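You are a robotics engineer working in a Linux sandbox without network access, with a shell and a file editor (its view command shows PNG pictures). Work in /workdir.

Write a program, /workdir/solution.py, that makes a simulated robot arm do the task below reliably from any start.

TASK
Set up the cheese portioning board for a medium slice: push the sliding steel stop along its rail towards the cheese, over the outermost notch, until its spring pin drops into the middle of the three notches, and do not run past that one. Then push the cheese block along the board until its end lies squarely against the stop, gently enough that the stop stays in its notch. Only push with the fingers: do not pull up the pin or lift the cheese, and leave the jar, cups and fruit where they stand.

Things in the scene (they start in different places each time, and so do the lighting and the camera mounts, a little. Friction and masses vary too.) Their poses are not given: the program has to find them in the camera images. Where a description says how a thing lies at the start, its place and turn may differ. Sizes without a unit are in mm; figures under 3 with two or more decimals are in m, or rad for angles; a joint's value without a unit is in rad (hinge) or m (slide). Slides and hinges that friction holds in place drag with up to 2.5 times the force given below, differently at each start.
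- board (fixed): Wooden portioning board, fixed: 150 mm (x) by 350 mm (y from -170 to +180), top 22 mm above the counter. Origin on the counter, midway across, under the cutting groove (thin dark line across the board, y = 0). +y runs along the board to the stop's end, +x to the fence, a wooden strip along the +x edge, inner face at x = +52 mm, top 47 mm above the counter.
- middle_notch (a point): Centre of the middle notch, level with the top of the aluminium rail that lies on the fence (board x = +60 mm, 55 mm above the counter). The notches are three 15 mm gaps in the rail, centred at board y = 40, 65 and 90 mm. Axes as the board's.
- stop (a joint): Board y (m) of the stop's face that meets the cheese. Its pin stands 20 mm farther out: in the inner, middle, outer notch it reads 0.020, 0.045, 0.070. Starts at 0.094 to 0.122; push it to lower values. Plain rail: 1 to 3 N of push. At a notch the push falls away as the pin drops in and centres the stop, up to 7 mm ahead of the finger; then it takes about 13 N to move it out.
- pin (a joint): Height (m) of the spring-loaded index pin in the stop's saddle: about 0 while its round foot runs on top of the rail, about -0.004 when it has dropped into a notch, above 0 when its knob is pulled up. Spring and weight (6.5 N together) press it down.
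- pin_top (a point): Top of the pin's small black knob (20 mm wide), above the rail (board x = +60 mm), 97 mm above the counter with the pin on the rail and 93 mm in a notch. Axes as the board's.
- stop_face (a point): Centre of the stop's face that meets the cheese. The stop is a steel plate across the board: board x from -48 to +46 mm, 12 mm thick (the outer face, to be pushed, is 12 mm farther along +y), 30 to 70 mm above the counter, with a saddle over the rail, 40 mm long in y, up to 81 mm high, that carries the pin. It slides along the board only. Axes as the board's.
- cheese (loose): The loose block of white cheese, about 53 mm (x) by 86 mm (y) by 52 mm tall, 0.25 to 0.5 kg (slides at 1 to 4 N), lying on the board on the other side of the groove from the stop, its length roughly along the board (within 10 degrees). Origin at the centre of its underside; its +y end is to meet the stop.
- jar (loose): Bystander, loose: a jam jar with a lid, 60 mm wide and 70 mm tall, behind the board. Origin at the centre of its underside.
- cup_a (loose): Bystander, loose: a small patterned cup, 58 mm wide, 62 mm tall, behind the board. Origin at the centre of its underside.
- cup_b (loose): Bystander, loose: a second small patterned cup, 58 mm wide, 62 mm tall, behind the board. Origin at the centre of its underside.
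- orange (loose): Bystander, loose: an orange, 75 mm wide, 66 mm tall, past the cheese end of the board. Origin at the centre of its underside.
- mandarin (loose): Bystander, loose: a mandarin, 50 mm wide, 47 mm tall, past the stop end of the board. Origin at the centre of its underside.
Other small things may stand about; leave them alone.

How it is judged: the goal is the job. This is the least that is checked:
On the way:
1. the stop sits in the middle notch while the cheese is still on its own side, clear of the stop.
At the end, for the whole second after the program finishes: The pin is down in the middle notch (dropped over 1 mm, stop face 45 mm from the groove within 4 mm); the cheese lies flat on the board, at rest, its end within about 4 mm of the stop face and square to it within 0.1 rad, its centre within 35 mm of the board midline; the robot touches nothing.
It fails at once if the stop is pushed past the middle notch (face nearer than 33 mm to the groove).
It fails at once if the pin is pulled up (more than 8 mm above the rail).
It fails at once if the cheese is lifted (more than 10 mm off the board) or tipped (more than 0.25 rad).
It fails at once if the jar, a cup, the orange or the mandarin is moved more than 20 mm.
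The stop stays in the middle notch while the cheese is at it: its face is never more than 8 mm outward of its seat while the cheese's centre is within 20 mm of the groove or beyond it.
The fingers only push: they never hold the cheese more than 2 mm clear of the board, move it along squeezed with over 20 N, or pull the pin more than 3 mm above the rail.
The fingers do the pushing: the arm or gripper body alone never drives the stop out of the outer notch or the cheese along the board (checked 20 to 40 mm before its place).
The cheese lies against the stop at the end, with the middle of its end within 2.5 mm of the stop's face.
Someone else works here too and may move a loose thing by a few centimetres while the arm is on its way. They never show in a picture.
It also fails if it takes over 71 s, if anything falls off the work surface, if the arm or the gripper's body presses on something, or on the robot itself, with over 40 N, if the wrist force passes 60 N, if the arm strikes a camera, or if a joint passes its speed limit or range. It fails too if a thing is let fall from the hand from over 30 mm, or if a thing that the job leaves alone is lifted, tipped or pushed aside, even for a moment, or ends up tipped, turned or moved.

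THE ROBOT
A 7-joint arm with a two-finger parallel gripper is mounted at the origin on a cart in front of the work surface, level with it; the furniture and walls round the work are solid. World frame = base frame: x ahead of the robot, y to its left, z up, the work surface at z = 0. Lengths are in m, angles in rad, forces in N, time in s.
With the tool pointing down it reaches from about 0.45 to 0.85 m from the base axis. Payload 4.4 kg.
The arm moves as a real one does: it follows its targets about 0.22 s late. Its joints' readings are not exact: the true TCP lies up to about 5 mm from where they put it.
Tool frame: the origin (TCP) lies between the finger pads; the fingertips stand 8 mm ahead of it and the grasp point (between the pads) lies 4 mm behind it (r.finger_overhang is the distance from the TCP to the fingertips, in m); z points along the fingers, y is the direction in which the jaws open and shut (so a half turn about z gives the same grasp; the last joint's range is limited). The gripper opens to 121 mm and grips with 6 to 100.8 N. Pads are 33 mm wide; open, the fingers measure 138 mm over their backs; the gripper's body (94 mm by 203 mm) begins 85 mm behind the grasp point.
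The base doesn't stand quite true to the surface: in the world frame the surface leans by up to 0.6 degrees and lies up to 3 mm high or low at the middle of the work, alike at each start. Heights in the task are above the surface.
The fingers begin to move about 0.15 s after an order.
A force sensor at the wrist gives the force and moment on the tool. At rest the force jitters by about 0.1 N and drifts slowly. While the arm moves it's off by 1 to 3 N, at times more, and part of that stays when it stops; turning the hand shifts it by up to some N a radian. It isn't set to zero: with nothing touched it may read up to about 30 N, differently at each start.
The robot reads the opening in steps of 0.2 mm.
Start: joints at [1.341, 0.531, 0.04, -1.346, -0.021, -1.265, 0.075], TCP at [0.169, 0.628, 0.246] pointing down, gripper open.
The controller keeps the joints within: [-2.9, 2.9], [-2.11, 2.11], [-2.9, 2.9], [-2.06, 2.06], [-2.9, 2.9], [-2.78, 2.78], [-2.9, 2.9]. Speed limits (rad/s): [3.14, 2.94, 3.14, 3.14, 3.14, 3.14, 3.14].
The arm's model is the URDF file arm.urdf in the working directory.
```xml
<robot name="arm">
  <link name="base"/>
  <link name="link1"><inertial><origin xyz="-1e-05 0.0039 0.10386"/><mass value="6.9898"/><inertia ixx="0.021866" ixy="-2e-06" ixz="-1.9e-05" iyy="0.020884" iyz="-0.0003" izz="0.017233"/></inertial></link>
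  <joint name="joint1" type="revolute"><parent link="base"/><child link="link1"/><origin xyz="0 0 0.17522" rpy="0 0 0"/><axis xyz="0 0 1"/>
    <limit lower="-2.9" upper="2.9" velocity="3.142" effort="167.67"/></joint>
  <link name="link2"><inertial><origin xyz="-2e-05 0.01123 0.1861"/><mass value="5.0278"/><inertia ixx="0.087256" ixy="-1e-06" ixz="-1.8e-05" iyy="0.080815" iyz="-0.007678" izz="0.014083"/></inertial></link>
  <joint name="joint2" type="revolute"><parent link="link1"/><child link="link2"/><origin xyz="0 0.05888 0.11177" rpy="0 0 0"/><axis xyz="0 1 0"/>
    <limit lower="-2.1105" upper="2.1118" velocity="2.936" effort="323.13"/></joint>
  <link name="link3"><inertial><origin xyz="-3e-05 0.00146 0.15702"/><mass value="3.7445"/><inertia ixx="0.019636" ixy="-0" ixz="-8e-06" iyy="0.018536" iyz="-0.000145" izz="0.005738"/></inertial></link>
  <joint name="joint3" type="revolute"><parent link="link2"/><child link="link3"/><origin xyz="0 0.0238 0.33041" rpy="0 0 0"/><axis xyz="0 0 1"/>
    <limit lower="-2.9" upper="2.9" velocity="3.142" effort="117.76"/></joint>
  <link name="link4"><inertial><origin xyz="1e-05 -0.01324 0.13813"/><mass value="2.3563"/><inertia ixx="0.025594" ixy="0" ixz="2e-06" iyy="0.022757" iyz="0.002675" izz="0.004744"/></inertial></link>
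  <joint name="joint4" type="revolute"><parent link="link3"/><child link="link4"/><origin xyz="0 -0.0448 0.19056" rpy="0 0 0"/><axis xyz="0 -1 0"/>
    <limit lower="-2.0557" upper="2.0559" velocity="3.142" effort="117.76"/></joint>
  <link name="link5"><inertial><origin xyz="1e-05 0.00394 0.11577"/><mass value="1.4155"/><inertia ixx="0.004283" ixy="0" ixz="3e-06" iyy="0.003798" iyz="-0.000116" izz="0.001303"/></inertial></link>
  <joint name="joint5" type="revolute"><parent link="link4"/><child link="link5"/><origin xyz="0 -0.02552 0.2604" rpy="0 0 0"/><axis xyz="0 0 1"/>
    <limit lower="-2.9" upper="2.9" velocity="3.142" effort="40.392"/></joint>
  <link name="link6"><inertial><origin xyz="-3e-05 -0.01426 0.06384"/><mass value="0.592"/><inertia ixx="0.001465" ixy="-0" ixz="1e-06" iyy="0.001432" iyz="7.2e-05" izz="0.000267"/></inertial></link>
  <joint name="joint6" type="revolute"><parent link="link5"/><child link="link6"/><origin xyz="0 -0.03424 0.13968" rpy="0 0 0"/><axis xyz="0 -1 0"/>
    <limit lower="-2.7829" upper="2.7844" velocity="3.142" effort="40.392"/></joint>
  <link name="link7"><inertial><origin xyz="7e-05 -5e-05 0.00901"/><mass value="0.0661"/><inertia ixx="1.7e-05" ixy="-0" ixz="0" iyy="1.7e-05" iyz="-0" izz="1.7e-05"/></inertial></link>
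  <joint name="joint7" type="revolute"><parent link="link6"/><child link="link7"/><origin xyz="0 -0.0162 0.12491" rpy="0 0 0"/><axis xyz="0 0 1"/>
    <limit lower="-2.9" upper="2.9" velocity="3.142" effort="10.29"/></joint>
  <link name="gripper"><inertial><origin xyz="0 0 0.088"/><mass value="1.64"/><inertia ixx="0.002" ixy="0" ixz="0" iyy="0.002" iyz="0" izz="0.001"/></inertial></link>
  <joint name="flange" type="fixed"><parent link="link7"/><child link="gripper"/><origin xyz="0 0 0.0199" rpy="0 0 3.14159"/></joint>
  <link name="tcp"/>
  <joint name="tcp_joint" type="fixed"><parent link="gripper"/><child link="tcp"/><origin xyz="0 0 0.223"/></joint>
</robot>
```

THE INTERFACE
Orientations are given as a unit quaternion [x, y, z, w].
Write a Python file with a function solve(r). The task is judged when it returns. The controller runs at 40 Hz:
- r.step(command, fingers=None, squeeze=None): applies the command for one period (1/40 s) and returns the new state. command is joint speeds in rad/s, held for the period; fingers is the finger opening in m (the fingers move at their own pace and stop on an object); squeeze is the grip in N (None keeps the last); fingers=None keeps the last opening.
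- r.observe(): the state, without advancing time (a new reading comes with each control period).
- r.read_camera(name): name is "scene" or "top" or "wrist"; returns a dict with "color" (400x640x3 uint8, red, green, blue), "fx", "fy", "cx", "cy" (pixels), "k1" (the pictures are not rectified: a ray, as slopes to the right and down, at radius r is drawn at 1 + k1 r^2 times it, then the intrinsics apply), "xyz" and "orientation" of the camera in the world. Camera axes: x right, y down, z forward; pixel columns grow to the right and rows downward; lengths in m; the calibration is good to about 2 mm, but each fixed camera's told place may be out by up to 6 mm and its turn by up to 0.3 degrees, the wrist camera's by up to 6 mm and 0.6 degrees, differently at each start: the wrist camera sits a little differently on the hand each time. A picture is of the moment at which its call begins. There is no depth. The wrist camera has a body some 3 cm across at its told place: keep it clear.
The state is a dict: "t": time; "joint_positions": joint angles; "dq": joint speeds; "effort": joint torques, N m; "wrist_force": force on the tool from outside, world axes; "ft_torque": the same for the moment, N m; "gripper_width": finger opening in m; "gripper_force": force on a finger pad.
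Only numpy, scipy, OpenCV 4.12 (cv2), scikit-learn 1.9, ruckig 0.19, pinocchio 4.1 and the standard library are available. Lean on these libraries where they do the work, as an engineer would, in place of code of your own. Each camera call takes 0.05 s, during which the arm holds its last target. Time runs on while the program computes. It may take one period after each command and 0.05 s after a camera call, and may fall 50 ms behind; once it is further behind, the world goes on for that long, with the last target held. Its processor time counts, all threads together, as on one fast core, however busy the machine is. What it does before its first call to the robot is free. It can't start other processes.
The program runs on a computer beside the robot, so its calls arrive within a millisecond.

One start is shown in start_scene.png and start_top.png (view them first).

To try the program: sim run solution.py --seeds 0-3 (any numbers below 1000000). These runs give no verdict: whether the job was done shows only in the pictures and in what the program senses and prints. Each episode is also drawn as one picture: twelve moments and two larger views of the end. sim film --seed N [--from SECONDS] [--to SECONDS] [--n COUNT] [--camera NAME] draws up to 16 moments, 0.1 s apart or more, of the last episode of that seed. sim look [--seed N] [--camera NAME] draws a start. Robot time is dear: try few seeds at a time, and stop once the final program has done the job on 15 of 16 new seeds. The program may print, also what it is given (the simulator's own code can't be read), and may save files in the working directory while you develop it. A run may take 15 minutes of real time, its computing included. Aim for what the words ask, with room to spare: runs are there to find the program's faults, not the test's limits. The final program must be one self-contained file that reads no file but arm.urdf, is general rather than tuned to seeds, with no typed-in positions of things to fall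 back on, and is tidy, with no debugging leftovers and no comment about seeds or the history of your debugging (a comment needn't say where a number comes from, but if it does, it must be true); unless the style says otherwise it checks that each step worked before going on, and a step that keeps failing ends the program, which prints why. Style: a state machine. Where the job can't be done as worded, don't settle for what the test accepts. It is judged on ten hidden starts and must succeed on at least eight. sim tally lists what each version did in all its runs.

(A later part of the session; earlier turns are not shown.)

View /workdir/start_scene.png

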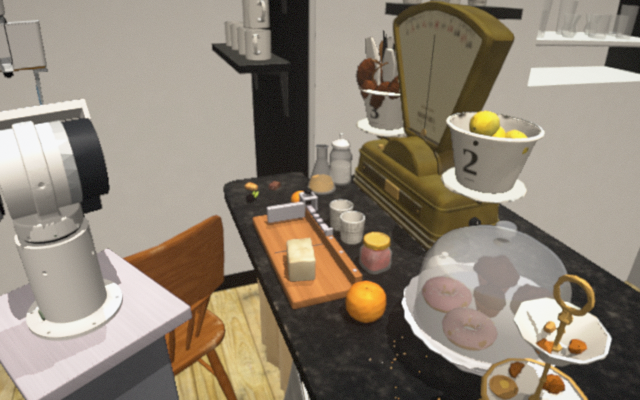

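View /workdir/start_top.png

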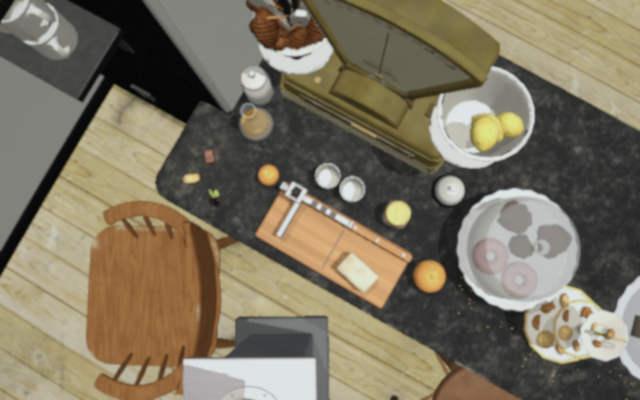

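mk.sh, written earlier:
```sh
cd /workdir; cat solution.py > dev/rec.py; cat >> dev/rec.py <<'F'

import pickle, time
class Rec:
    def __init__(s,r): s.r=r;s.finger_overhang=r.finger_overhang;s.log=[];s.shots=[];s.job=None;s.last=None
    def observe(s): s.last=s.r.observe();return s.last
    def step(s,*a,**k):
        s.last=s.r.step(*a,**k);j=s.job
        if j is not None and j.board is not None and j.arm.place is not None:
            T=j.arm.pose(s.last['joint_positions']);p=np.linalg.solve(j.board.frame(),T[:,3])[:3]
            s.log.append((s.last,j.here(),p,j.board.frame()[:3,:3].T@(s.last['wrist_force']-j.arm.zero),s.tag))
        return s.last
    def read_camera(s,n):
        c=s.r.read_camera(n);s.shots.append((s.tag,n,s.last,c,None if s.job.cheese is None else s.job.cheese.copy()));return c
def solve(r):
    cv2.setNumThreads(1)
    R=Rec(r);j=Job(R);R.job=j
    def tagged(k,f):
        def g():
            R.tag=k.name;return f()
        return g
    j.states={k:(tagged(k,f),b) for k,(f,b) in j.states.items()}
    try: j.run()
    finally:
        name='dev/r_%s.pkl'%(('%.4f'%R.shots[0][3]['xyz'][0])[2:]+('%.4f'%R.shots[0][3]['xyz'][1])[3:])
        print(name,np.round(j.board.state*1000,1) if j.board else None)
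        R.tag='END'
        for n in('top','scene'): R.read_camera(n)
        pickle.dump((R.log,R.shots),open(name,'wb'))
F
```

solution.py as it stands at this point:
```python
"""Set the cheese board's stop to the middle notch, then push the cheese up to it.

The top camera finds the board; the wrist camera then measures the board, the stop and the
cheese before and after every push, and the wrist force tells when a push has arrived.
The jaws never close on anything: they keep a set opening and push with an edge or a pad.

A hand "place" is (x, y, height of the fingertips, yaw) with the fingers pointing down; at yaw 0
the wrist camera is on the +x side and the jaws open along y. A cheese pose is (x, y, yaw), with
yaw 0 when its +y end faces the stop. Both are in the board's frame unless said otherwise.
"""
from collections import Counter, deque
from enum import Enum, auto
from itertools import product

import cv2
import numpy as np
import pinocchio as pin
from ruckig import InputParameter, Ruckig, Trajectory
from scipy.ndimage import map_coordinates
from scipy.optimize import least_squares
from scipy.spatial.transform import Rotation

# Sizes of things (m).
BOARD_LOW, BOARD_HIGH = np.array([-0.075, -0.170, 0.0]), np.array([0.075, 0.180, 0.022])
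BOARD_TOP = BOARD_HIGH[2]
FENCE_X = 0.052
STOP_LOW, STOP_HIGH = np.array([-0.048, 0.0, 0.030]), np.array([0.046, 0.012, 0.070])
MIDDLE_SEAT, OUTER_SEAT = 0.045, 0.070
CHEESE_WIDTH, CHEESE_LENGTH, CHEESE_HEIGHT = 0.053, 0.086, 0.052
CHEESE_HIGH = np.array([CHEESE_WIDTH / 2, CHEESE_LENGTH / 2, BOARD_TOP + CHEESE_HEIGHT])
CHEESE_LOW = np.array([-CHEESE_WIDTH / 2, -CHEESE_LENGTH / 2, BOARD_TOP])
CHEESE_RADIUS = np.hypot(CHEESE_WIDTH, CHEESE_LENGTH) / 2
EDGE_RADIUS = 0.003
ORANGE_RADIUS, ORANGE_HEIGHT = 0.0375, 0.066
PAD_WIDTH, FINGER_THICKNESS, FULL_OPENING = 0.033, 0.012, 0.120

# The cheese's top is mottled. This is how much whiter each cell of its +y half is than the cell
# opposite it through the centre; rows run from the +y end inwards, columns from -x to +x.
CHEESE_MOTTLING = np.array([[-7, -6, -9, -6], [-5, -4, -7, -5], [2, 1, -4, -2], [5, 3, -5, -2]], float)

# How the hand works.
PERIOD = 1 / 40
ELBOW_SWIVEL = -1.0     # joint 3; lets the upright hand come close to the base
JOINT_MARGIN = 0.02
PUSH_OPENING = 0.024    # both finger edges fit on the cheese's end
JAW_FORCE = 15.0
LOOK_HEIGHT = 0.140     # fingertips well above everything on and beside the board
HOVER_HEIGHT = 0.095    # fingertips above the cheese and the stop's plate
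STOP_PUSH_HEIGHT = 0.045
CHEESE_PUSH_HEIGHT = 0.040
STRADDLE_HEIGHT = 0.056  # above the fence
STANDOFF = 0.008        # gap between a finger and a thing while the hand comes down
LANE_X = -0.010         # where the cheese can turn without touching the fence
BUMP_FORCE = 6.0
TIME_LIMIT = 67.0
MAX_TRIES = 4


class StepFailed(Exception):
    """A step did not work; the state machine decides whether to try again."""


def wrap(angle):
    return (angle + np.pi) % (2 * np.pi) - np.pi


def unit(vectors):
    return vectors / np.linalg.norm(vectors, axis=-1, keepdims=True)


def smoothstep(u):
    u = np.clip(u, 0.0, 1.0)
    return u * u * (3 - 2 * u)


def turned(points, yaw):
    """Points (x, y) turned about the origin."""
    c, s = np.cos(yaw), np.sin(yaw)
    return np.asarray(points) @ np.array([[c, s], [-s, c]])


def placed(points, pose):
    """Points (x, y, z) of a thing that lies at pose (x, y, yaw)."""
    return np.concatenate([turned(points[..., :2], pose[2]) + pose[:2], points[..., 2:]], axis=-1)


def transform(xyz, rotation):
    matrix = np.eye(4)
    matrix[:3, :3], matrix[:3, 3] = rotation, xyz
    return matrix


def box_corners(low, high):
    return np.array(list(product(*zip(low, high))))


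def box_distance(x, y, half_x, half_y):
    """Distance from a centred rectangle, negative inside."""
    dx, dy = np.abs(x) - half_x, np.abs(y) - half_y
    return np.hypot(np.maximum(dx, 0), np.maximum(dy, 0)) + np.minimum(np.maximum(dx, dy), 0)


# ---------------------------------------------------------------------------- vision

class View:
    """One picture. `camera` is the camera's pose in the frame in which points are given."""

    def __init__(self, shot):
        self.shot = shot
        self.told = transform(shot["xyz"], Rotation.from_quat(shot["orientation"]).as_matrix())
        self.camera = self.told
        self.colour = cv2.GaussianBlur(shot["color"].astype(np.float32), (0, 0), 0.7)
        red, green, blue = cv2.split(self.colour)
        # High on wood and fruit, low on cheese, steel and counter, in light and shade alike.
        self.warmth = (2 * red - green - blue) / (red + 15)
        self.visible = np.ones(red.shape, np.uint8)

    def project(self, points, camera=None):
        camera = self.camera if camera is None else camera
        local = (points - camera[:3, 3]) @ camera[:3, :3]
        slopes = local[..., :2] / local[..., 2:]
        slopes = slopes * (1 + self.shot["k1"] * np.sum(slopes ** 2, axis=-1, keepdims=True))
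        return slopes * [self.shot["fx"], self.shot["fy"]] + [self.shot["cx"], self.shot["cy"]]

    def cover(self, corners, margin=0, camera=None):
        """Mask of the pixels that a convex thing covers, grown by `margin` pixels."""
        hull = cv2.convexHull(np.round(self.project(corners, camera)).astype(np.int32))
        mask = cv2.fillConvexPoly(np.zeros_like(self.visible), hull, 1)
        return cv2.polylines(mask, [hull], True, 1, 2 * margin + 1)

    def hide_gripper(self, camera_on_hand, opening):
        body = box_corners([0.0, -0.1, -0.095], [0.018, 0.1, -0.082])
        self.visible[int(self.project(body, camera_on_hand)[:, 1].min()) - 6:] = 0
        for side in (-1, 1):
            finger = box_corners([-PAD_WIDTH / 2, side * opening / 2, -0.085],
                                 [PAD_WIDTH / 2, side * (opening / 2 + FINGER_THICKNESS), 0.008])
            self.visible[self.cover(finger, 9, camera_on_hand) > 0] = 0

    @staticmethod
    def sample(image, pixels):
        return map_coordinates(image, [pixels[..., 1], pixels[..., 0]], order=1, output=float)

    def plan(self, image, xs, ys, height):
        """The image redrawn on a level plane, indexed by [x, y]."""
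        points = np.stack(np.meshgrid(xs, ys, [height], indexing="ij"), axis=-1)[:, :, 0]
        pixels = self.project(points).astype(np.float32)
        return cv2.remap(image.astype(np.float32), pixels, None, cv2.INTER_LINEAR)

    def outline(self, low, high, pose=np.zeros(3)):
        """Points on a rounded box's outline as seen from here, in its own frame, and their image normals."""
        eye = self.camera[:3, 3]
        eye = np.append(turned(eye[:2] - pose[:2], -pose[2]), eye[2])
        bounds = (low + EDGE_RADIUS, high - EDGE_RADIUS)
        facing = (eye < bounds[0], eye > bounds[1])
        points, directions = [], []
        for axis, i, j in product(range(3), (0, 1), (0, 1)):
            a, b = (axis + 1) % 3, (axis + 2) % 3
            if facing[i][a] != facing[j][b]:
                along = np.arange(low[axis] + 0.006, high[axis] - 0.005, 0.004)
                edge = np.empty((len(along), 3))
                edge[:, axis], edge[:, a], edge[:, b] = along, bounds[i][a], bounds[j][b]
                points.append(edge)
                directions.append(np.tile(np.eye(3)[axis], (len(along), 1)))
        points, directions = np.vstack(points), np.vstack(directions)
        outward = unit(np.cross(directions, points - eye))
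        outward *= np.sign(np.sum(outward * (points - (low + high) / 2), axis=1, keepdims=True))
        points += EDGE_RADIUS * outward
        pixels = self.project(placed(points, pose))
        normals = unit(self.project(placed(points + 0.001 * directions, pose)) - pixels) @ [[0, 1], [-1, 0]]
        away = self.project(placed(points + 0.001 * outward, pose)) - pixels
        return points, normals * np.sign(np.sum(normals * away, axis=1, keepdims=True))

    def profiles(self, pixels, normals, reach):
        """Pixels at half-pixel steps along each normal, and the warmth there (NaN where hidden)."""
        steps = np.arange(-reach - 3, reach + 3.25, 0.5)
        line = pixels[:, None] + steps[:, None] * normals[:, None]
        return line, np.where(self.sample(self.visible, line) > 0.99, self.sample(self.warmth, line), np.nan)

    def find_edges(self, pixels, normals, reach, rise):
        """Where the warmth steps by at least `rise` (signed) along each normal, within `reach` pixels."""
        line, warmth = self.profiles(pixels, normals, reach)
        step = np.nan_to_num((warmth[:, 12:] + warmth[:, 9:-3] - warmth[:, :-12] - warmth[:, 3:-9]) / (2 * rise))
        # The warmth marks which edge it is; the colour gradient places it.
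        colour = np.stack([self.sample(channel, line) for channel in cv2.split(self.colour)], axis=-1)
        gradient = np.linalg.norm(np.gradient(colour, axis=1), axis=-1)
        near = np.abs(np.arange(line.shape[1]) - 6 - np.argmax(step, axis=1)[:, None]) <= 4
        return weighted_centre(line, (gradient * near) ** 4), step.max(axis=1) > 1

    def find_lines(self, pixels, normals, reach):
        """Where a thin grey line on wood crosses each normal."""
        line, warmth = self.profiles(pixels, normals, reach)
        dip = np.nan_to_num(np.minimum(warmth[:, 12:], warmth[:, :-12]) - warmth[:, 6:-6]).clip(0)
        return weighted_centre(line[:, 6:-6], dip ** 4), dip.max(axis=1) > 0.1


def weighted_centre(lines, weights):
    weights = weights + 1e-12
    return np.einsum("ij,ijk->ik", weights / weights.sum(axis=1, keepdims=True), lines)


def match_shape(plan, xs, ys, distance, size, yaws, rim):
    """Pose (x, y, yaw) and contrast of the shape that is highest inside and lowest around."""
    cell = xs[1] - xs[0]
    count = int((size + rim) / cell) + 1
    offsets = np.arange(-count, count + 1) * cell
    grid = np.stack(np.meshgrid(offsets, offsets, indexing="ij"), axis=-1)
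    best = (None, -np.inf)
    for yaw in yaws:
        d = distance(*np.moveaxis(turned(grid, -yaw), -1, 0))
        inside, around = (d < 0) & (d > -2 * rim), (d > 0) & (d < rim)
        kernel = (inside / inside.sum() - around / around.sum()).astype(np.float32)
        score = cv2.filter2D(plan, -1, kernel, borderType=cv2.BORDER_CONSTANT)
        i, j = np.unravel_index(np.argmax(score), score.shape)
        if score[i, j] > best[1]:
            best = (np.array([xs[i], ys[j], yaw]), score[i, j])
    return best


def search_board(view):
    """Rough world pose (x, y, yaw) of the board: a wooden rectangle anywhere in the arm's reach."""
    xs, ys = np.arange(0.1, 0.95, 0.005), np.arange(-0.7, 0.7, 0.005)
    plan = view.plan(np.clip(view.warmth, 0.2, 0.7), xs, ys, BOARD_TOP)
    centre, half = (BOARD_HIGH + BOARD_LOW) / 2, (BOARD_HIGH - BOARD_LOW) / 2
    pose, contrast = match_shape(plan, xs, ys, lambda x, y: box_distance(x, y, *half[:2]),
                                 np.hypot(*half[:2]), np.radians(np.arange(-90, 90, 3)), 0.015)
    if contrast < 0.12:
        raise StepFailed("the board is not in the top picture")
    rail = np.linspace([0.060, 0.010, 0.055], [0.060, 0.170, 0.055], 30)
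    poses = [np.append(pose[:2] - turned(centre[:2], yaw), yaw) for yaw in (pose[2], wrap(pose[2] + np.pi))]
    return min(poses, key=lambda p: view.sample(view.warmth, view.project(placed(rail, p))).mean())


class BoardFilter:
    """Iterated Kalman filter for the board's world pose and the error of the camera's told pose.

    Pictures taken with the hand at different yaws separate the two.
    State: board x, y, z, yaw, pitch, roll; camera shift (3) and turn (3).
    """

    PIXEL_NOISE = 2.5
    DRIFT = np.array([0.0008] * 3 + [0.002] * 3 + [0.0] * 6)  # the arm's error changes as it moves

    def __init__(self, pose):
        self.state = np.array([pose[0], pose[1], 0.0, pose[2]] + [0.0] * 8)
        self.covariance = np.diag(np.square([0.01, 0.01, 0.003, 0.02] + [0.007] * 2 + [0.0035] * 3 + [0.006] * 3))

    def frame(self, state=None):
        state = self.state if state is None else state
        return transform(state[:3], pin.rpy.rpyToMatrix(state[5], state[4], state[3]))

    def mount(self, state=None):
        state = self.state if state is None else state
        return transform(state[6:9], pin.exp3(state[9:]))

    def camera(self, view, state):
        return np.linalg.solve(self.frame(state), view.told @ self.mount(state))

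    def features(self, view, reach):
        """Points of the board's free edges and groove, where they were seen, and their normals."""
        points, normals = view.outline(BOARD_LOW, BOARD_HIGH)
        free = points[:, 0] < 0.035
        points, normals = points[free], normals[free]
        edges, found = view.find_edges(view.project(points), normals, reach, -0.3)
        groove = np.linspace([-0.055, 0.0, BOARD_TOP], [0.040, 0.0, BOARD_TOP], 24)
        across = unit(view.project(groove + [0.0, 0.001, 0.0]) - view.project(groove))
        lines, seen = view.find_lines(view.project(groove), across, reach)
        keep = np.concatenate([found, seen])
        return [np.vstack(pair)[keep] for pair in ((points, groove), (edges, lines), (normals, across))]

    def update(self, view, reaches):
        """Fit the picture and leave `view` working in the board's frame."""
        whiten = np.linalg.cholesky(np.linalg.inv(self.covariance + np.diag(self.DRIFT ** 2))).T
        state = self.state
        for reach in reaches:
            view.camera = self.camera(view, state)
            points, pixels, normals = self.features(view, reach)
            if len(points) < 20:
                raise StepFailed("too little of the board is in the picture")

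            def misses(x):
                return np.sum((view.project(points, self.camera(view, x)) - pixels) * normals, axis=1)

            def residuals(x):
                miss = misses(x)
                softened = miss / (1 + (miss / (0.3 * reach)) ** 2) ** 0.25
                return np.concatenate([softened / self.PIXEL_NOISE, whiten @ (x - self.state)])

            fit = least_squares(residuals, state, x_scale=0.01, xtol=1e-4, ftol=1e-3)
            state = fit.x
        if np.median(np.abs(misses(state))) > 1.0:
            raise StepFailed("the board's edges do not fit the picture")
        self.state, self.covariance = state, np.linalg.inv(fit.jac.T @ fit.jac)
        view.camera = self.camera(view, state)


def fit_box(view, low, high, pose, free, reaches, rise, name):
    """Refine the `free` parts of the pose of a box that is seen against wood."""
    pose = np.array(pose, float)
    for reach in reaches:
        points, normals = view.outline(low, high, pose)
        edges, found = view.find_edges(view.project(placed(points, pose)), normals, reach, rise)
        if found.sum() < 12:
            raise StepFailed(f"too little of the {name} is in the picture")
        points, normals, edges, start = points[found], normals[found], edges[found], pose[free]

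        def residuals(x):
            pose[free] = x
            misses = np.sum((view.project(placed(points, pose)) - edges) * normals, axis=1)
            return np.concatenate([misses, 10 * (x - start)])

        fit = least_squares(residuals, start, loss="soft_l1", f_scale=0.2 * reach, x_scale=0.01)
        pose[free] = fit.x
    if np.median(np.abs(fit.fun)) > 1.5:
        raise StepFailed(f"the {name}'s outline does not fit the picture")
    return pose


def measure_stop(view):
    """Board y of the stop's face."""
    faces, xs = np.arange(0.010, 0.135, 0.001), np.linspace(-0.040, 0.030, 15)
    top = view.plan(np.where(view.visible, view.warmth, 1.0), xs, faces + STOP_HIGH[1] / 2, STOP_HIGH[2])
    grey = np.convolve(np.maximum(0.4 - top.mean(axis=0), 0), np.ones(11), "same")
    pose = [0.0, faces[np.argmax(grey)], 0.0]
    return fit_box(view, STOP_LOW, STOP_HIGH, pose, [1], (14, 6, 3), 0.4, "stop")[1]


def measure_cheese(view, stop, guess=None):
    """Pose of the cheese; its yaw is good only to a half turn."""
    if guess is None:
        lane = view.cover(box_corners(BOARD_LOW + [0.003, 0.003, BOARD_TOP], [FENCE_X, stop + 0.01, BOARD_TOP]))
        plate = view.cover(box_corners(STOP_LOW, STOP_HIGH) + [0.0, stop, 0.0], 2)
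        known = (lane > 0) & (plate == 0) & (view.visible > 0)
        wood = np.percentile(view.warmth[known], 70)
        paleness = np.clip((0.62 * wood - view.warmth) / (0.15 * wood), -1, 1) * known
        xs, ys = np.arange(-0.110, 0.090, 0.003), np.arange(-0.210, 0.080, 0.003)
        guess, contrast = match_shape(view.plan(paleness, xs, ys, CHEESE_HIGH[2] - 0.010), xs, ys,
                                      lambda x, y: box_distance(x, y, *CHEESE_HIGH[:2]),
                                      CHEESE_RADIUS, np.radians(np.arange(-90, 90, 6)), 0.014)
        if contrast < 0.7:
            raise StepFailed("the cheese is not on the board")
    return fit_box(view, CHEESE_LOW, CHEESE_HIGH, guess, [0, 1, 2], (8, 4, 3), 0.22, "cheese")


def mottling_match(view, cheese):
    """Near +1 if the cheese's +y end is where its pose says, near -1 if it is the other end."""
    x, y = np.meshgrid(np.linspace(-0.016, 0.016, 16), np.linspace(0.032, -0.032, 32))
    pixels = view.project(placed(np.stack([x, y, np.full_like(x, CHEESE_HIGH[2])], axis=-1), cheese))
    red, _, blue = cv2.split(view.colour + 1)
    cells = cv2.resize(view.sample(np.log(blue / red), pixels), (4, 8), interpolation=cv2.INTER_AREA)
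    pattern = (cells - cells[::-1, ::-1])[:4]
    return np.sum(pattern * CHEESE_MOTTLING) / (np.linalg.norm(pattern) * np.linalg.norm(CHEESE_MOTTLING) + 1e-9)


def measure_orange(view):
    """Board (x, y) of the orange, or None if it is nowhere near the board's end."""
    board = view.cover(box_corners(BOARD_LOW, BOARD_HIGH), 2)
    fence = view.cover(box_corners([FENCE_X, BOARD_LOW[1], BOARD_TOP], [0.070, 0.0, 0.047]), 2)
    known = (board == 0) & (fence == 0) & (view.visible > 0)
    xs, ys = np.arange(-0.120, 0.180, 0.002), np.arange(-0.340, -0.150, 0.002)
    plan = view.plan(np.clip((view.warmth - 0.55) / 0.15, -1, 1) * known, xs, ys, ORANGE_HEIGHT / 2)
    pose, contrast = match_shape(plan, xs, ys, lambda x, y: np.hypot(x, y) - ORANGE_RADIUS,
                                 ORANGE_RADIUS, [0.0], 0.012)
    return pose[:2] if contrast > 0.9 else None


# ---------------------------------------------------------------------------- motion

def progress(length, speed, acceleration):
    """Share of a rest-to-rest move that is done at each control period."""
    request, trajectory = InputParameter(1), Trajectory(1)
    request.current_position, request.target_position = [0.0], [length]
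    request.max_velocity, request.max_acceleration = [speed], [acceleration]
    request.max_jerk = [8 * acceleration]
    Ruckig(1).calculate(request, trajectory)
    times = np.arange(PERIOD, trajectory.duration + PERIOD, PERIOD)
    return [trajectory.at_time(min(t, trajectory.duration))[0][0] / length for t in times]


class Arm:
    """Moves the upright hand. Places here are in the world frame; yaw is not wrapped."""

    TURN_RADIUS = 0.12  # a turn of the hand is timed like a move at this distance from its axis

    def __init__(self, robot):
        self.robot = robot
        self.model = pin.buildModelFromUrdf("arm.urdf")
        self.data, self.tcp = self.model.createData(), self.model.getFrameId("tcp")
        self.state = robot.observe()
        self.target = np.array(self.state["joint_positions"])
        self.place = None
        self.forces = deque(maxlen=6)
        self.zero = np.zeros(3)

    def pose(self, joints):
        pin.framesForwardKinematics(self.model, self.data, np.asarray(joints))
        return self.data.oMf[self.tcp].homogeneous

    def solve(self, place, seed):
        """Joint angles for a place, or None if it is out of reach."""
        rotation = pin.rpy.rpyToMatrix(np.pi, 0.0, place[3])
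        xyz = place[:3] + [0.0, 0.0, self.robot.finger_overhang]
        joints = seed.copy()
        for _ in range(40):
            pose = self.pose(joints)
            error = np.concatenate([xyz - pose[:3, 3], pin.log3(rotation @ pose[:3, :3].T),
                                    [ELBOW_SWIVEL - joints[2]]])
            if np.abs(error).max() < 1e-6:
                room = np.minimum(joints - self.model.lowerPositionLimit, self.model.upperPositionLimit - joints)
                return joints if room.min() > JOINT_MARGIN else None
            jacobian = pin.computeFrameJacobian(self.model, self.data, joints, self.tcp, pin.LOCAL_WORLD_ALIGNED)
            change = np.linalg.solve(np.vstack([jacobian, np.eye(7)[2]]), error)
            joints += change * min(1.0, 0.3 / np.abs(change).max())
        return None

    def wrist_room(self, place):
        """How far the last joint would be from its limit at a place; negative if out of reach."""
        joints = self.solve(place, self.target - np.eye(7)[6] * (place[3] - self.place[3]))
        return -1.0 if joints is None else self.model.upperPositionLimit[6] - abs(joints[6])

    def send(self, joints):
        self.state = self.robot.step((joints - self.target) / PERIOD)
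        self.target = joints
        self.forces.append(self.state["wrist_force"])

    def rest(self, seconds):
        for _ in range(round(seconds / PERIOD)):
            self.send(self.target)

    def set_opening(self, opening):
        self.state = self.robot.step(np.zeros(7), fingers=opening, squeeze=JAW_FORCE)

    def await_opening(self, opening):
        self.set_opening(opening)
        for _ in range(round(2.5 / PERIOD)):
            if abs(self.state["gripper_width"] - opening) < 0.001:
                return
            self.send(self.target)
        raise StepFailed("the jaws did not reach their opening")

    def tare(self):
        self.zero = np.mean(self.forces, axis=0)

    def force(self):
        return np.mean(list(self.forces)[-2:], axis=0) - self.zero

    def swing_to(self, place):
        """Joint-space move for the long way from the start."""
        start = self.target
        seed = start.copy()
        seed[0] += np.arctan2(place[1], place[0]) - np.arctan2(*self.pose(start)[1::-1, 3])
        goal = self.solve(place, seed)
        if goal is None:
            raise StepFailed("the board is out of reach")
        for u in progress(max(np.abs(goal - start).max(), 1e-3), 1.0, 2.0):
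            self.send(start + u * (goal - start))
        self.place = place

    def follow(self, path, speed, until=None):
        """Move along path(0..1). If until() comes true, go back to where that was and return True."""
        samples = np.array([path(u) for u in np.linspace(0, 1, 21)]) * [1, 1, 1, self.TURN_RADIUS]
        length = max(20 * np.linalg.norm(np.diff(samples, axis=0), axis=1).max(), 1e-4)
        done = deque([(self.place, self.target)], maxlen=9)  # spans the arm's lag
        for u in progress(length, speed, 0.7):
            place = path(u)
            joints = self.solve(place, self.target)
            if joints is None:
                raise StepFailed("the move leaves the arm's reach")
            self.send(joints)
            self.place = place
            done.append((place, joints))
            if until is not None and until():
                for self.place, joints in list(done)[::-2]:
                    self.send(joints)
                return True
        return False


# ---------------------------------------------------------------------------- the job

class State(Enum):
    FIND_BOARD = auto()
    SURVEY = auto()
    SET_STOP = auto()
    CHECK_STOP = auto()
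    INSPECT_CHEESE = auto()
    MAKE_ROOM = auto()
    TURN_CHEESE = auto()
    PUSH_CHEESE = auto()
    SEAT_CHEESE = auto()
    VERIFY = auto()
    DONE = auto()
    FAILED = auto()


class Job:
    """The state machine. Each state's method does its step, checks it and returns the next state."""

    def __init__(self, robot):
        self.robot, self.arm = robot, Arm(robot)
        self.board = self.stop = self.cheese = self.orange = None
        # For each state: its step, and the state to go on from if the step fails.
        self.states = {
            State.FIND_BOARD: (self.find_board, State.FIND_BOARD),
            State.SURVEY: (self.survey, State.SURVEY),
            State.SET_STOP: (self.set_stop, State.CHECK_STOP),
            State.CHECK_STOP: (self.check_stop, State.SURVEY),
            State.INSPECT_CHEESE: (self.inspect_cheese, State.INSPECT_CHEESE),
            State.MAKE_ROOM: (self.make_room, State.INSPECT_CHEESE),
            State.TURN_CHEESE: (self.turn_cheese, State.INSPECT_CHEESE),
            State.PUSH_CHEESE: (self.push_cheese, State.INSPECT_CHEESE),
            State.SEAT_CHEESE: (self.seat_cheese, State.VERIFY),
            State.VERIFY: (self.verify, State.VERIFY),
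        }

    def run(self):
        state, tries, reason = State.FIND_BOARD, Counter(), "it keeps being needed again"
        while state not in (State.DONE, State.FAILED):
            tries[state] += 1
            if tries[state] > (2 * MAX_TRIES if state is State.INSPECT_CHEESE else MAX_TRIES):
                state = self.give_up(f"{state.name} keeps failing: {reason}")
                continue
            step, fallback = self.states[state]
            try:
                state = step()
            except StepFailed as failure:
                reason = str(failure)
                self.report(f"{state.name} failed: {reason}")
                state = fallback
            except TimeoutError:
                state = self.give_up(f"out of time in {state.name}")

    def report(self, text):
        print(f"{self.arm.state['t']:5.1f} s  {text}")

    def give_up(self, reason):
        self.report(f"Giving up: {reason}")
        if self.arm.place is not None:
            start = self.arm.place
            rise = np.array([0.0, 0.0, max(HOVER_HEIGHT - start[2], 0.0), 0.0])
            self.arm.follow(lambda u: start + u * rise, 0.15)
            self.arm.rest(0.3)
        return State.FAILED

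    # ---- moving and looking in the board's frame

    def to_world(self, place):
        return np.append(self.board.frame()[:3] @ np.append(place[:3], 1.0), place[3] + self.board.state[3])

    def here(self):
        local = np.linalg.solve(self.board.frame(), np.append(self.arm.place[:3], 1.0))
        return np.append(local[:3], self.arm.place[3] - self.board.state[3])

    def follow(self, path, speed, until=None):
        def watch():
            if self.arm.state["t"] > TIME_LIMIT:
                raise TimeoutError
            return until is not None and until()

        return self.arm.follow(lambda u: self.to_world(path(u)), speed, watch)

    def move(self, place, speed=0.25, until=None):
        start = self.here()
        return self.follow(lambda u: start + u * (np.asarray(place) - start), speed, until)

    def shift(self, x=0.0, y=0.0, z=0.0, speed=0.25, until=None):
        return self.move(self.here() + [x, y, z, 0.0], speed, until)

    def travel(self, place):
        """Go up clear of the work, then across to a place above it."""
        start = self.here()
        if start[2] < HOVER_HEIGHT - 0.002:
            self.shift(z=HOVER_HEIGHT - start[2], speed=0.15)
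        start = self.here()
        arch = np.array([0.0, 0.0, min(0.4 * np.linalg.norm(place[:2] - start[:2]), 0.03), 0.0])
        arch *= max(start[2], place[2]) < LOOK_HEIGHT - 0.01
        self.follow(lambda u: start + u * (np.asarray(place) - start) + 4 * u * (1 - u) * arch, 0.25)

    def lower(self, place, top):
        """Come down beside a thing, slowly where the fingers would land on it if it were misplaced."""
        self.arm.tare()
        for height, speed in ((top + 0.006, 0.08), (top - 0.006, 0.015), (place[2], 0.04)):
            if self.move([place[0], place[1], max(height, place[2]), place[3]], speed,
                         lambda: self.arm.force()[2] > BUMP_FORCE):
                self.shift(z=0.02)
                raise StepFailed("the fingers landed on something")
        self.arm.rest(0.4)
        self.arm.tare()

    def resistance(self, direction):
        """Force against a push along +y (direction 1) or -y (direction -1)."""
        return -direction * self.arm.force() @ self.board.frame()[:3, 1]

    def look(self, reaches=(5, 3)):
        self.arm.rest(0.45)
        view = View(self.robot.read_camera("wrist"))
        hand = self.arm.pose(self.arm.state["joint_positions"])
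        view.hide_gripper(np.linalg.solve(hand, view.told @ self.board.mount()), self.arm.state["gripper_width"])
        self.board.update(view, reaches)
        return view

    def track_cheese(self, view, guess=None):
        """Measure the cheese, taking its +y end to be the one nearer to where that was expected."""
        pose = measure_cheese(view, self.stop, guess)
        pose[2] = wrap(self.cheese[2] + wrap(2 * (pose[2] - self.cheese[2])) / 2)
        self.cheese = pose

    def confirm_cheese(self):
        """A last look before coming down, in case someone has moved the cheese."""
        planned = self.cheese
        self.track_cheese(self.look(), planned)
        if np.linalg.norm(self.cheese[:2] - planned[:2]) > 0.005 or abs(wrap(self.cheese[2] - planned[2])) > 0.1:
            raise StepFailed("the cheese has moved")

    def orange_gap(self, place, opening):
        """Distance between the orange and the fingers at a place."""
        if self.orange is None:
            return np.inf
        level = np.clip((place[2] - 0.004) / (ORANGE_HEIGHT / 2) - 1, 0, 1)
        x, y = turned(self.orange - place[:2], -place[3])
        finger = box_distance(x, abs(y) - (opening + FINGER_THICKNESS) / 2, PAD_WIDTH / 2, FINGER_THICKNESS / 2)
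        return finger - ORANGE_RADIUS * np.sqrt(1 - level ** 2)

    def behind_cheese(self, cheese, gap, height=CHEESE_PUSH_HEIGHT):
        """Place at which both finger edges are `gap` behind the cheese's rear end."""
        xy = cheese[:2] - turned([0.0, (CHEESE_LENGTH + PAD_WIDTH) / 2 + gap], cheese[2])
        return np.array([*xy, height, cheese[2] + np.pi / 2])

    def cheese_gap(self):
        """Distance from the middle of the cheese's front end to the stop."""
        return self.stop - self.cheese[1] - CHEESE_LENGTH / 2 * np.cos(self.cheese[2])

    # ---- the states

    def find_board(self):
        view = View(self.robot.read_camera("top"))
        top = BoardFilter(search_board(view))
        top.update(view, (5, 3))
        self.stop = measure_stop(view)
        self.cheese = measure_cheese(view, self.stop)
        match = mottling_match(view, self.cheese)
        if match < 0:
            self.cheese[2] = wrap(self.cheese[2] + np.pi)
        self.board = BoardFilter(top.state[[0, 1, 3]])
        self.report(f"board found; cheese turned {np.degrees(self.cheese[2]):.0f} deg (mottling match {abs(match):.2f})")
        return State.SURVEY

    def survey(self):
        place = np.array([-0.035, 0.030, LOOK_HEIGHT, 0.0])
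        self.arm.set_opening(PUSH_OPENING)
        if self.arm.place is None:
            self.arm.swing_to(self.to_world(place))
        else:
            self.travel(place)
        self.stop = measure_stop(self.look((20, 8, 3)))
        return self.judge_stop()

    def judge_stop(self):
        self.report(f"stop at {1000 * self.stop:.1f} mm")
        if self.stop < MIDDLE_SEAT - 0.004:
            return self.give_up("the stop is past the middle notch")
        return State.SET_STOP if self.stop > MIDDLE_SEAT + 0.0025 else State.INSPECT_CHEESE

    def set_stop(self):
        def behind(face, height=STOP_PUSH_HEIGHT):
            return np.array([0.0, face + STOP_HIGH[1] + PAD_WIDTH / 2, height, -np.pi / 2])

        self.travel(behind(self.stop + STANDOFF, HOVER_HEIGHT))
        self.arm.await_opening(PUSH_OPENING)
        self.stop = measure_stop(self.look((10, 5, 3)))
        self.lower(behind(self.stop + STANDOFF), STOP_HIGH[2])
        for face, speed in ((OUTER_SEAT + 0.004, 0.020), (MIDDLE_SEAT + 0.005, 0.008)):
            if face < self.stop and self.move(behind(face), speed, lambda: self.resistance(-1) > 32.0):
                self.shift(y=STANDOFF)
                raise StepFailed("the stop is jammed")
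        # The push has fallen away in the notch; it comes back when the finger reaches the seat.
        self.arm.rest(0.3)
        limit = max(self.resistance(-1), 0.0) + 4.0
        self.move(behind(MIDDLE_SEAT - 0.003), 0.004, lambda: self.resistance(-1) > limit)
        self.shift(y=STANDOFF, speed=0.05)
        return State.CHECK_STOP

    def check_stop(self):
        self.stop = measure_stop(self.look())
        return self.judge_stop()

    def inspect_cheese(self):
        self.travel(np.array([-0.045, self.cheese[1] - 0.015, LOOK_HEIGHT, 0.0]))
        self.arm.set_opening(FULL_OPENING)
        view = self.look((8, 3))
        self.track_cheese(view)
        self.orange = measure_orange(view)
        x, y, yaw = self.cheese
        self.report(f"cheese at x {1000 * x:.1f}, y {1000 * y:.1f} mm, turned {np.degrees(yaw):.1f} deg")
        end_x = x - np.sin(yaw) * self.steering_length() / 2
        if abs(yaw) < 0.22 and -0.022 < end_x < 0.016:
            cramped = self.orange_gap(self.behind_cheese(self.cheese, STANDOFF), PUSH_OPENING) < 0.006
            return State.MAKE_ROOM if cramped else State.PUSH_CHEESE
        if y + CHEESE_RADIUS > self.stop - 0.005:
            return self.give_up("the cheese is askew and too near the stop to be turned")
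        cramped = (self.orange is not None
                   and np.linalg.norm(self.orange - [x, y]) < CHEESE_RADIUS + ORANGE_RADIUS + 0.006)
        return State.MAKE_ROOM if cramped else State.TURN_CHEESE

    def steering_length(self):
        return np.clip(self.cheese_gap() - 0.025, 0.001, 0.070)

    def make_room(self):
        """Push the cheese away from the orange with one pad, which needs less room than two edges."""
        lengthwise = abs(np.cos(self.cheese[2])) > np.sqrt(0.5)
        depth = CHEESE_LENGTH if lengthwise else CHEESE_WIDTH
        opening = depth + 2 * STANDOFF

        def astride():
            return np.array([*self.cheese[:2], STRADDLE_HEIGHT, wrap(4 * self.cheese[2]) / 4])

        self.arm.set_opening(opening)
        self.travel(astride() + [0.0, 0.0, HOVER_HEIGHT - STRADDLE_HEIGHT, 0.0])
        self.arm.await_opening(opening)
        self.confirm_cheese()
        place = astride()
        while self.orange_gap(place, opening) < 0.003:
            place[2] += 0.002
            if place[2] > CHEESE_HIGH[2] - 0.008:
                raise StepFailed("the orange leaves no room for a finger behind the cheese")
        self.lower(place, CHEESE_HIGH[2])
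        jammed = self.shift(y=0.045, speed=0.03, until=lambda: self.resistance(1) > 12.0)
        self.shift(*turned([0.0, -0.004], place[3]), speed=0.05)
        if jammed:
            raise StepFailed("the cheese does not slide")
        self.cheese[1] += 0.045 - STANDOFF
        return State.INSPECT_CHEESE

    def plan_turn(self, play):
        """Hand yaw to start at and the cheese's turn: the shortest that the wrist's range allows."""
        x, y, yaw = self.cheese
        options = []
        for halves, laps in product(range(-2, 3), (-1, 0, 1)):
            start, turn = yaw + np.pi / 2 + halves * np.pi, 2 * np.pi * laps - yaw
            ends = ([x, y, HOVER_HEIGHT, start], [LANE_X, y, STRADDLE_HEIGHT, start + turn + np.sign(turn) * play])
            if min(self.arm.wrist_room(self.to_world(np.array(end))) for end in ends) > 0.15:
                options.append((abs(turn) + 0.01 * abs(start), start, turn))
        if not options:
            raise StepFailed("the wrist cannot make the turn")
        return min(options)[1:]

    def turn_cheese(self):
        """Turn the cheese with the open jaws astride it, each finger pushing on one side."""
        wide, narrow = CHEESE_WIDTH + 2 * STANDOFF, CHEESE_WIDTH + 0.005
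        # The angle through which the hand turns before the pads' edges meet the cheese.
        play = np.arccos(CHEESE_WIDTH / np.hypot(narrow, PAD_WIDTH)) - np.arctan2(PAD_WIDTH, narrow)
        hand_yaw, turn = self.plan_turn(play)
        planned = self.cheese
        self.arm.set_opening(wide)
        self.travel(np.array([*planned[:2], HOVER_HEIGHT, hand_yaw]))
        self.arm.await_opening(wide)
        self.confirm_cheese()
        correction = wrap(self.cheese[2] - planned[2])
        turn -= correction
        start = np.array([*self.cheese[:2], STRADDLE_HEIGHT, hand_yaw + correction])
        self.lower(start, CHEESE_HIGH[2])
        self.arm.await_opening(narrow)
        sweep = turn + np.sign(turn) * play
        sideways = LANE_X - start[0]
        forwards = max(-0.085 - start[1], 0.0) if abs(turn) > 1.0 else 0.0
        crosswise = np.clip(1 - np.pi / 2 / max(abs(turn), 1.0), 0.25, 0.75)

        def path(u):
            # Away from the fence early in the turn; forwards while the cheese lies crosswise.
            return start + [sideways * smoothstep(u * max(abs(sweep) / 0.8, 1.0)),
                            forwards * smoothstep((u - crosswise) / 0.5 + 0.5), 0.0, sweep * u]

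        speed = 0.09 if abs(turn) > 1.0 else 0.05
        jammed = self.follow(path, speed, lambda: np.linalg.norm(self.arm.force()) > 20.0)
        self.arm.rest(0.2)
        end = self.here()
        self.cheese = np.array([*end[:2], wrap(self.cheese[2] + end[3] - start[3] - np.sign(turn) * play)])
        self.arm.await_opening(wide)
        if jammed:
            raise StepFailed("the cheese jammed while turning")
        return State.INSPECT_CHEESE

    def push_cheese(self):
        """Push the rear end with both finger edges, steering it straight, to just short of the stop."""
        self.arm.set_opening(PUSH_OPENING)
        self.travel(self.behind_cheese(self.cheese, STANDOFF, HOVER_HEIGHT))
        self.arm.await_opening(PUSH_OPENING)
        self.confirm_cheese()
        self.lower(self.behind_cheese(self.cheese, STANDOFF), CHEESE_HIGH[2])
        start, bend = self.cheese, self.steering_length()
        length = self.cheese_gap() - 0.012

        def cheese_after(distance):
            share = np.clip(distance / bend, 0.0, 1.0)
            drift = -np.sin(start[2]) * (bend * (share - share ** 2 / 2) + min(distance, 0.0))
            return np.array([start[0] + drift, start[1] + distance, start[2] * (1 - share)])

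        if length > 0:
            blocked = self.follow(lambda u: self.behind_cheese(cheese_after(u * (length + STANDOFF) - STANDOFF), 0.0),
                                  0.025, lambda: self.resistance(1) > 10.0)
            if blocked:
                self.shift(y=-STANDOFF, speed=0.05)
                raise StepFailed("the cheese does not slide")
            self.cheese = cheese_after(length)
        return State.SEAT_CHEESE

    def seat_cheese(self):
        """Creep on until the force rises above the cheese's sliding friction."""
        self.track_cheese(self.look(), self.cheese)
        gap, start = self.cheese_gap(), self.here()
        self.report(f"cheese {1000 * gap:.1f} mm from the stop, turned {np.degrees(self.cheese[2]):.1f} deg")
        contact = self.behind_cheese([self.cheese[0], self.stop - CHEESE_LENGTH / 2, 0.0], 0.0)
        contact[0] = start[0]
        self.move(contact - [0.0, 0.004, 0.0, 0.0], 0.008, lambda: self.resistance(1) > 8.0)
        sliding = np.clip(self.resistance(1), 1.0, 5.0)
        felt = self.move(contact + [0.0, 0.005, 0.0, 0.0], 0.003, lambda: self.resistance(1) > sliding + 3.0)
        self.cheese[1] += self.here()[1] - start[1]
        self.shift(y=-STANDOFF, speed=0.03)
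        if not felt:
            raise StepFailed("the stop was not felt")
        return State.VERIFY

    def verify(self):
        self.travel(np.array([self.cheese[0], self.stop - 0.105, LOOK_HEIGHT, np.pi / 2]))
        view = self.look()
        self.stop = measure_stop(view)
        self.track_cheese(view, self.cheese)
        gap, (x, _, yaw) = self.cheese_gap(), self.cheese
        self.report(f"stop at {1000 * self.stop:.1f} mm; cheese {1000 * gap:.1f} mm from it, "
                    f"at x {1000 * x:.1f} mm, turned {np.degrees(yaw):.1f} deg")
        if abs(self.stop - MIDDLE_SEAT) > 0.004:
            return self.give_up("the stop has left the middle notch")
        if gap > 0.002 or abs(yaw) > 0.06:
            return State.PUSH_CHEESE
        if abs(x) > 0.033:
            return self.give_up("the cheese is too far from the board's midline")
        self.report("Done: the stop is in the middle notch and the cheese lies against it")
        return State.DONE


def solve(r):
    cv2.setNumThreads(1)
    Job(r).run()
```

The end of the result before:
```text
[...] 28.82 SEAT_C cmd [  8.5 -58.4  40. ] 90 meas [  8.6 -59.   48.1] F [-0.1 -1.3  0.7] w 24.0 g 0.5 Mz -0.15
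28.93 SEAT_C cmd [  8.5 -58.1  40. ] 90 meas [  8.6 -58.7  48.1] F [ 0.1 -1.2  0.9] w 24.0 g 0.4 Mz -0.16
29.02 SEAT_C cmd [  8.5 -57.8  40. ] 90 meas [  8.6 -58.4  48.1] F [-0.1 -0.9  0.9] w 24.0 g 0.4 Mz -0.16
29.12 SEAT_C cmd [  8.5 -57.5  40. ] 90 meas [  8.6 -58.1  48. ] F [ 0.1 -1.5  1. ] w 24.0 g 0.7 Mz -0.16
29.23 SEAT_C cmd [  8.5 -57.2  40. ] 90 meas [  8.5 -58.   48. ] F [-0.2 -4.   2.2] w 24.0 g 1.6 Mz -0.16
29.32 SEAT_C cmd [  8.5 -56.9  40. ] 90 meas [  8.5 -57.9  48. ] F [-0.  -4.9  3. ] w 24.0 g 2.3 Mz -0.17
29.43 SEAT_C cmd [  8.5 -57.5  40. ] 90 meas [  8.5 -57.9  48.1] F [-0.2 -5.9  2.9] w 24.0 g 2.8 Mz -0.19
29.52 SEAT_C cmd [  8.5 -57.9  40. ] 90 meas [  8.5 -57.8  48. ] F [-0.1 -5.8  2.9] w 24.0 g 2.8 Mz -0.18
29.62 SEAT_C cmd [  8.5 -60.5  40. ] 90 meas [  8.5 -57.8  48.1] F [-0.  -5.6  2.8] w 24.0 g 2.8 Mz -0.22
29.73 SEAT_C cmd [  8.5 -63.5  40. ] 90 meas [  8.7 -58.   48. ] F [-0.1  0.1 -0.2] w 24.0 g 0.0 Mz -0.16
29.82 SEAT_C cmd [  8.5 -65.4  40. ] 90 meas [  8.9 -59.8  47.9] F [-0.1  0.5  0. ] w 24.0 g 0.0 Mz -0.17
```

```bash
cd /workdir; python - <<'E'
s=open('solution.py').read()
old=s[s.index("    top = view.plan(np.where"):s.index("    pose = [0.0, faces")]
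s=s.replace(old,'''    steel = view.plan((view.warmth < 0.12) * view.visible, xs, faces + STOP_HIGH[1] / 2, STOP_HIGH[2])
    grey = np.convolve(steel.sum(axis=0), np.ones(11), "same")
''')
open('solution.py','w').write(s)
E
python dev/off0.py | grep -v '^    ' | cut -c1-90| grep -v cheese;  sh dev/mk.sh; sim run dev/rec.py --seeds 23-24
```

```text
[ 0.4337 -0.1943  0.0002 -0.4903 -0.     -0.0002] 0.1045 [-0.0249 -0.0841  0.1815] 0.97 [ 
[ 0.4447 -0.1888  0.0011 -0.607   0.0001  0.0003] 0.1098 [-0.0161 -0.1084 -0.3307] 0.98 [ 
[ 0.4436 -0.1485  0.0002 -0.5775  0.     -0.0001] 0.0991 [-0.0001 -0.1034  0.0864] 0.98 [ 
[ 0.4716 -0.1487  0.0006 -0.6464  0.0001  0.0002] 0.1094 [ 0.0114 -0.0918  0.0706] 0.97 [ 
s0 [ 0.4342 -0.1894  0.0001 -0.6181 -0.0002 -0.0032 -0.0008 -0.0009 -0.0002  0.001  -0.002
  stop 0.10875364294615063
   0.2506409329999997
s1 [ 0.4344 -0.1891  0.0002 -0.6171 -0.0005 -0.0043 -0.0008 -0.0009 -0.0001  0.0008 -0.003
  stop 0.10867946648218099
   0.23482818699999974
c0 [ 0.4372 -0.1894  0.     -0.6164 -0.0004 -0.0042 -0.002  -0.0023 -0.0006  0.0025 -0.003
too little of the stop is in the picture
   0.2250634119999999
c1 [ 0.4369 -0.1902  0.0002 -0.6166 -0.0005 -0.0036 -0.0018 -0.0027 -0.0006  0.0017 -0.003
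  stop 0.10790826581395194
   0.21024487099999956
c2 [ 0.4363 -0.1909 -0.0001 -0.6163 -0.0006 -0.005  -0.0019 -0.0026 -0.0006  0.0022 -0.003
  stop 0.10724102374093511
   0.2018327580000001
s2 [ 0.4371 -0.1909  0.0006 -0.6163 -0.0009 -0.0052 -0.0014 -0.0027 -0.0006  0.0024 -0.003
  stop 0.10802850707212307
   0.2941147879999999
t0 [ 0.4375 -0.1917  0.0007 -0.6171 -0.0004 -0.0053 -0.001  -0.0024 -0.0005  0.0033 -0.003
  stop 0.1092250356159183
   0.2019996639999997
t1 [ 0.4378 -0.1918  0.0006 -0.6179 -0.0005 -0.0053 -0.001  -0.0026 -0.0006  0.0027 -0.004
  stop 0.10879238605682408
   0.19320753199999974
seed 23: ran (43.34 s, 0.92 s of it while the program computed)
  peaks (forces smoothed over 0.04 s; joint_speed as a share of its limit): {'wrist_N': 22.62, 'joint_speed': 0.69}
  printed:
      0.0 s  board found; cheese turned 82 deg (mottling match 0.99)
      2.8 s  stop at 114.8 mm
     15.3 s  stop at 45.6 mm
     18.2 s  cheese at x -14.5, y -124.1 mm, turned 81.4 deg
     27.9 s  cheese at x -12.5, y -90.3 mm, turned 2.2 deg
     36.9 s  cheese 12.1 mm from the stop, turned -0.2 deg
     41.8 s  stop at 45.4 mm; cheese -1.0 mm from it, at x -12.2 mm, turned 0.0 deg
     41.8 s  Done: the stop is in the middle notch and the cheese lies against it
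    dev/r_36451765.pkl [ 411.  -210.     2.8 -539.4   -1.    -5.8   -0.9   -1.1    3.1    5.2
       -0.8   -2.8]
seed 24: ran (43.79 s, 0.62 s of it while the program computed)
  peaks (forces smoothed over 0.04 s; joint_speed as a share of its limit): {'wrist_N': 29.91, 'joint_speed': 0.7}
  printed:
      0.0 s  board found; cheese turned 160 deg (mottling match 0.98)
      2.6 s  stop at 114.5 mm
     15.2 s  stop at 45.1 mm
     17.9 s  cheese at x -17.2, y -64.0 mm, turned 159.0 deg
     29.4 s  cheese at x -11.7, y -68.6 mm, turned 2.4 deg
     37.3 s  cheese 11.9 mm from the stop, turned 0.6 deg
     42.3 s  stop at 45.3 mm; cheese -0.6 mm from it, at x -10.9 mm, turned 0.2 deg
     42.3 s  Done: the stop is in the middle notch and the cheese lies against it
    dev/r_37971772.pkl [ 4.105e+02 -2.156e+02 -3.000e-01 -5.726e+02 -7.000e-01 -4.300e+00
      3.300e+00  4.900e+00  6.000e-01 -2.500e+00  5.700e+00  3.200e+00]
seed 23 drawn, picture: /workdir/pics/film_8_23.png
seed 24 drawn, picture: /workdir/pics/film_8_24.png
2 run
```

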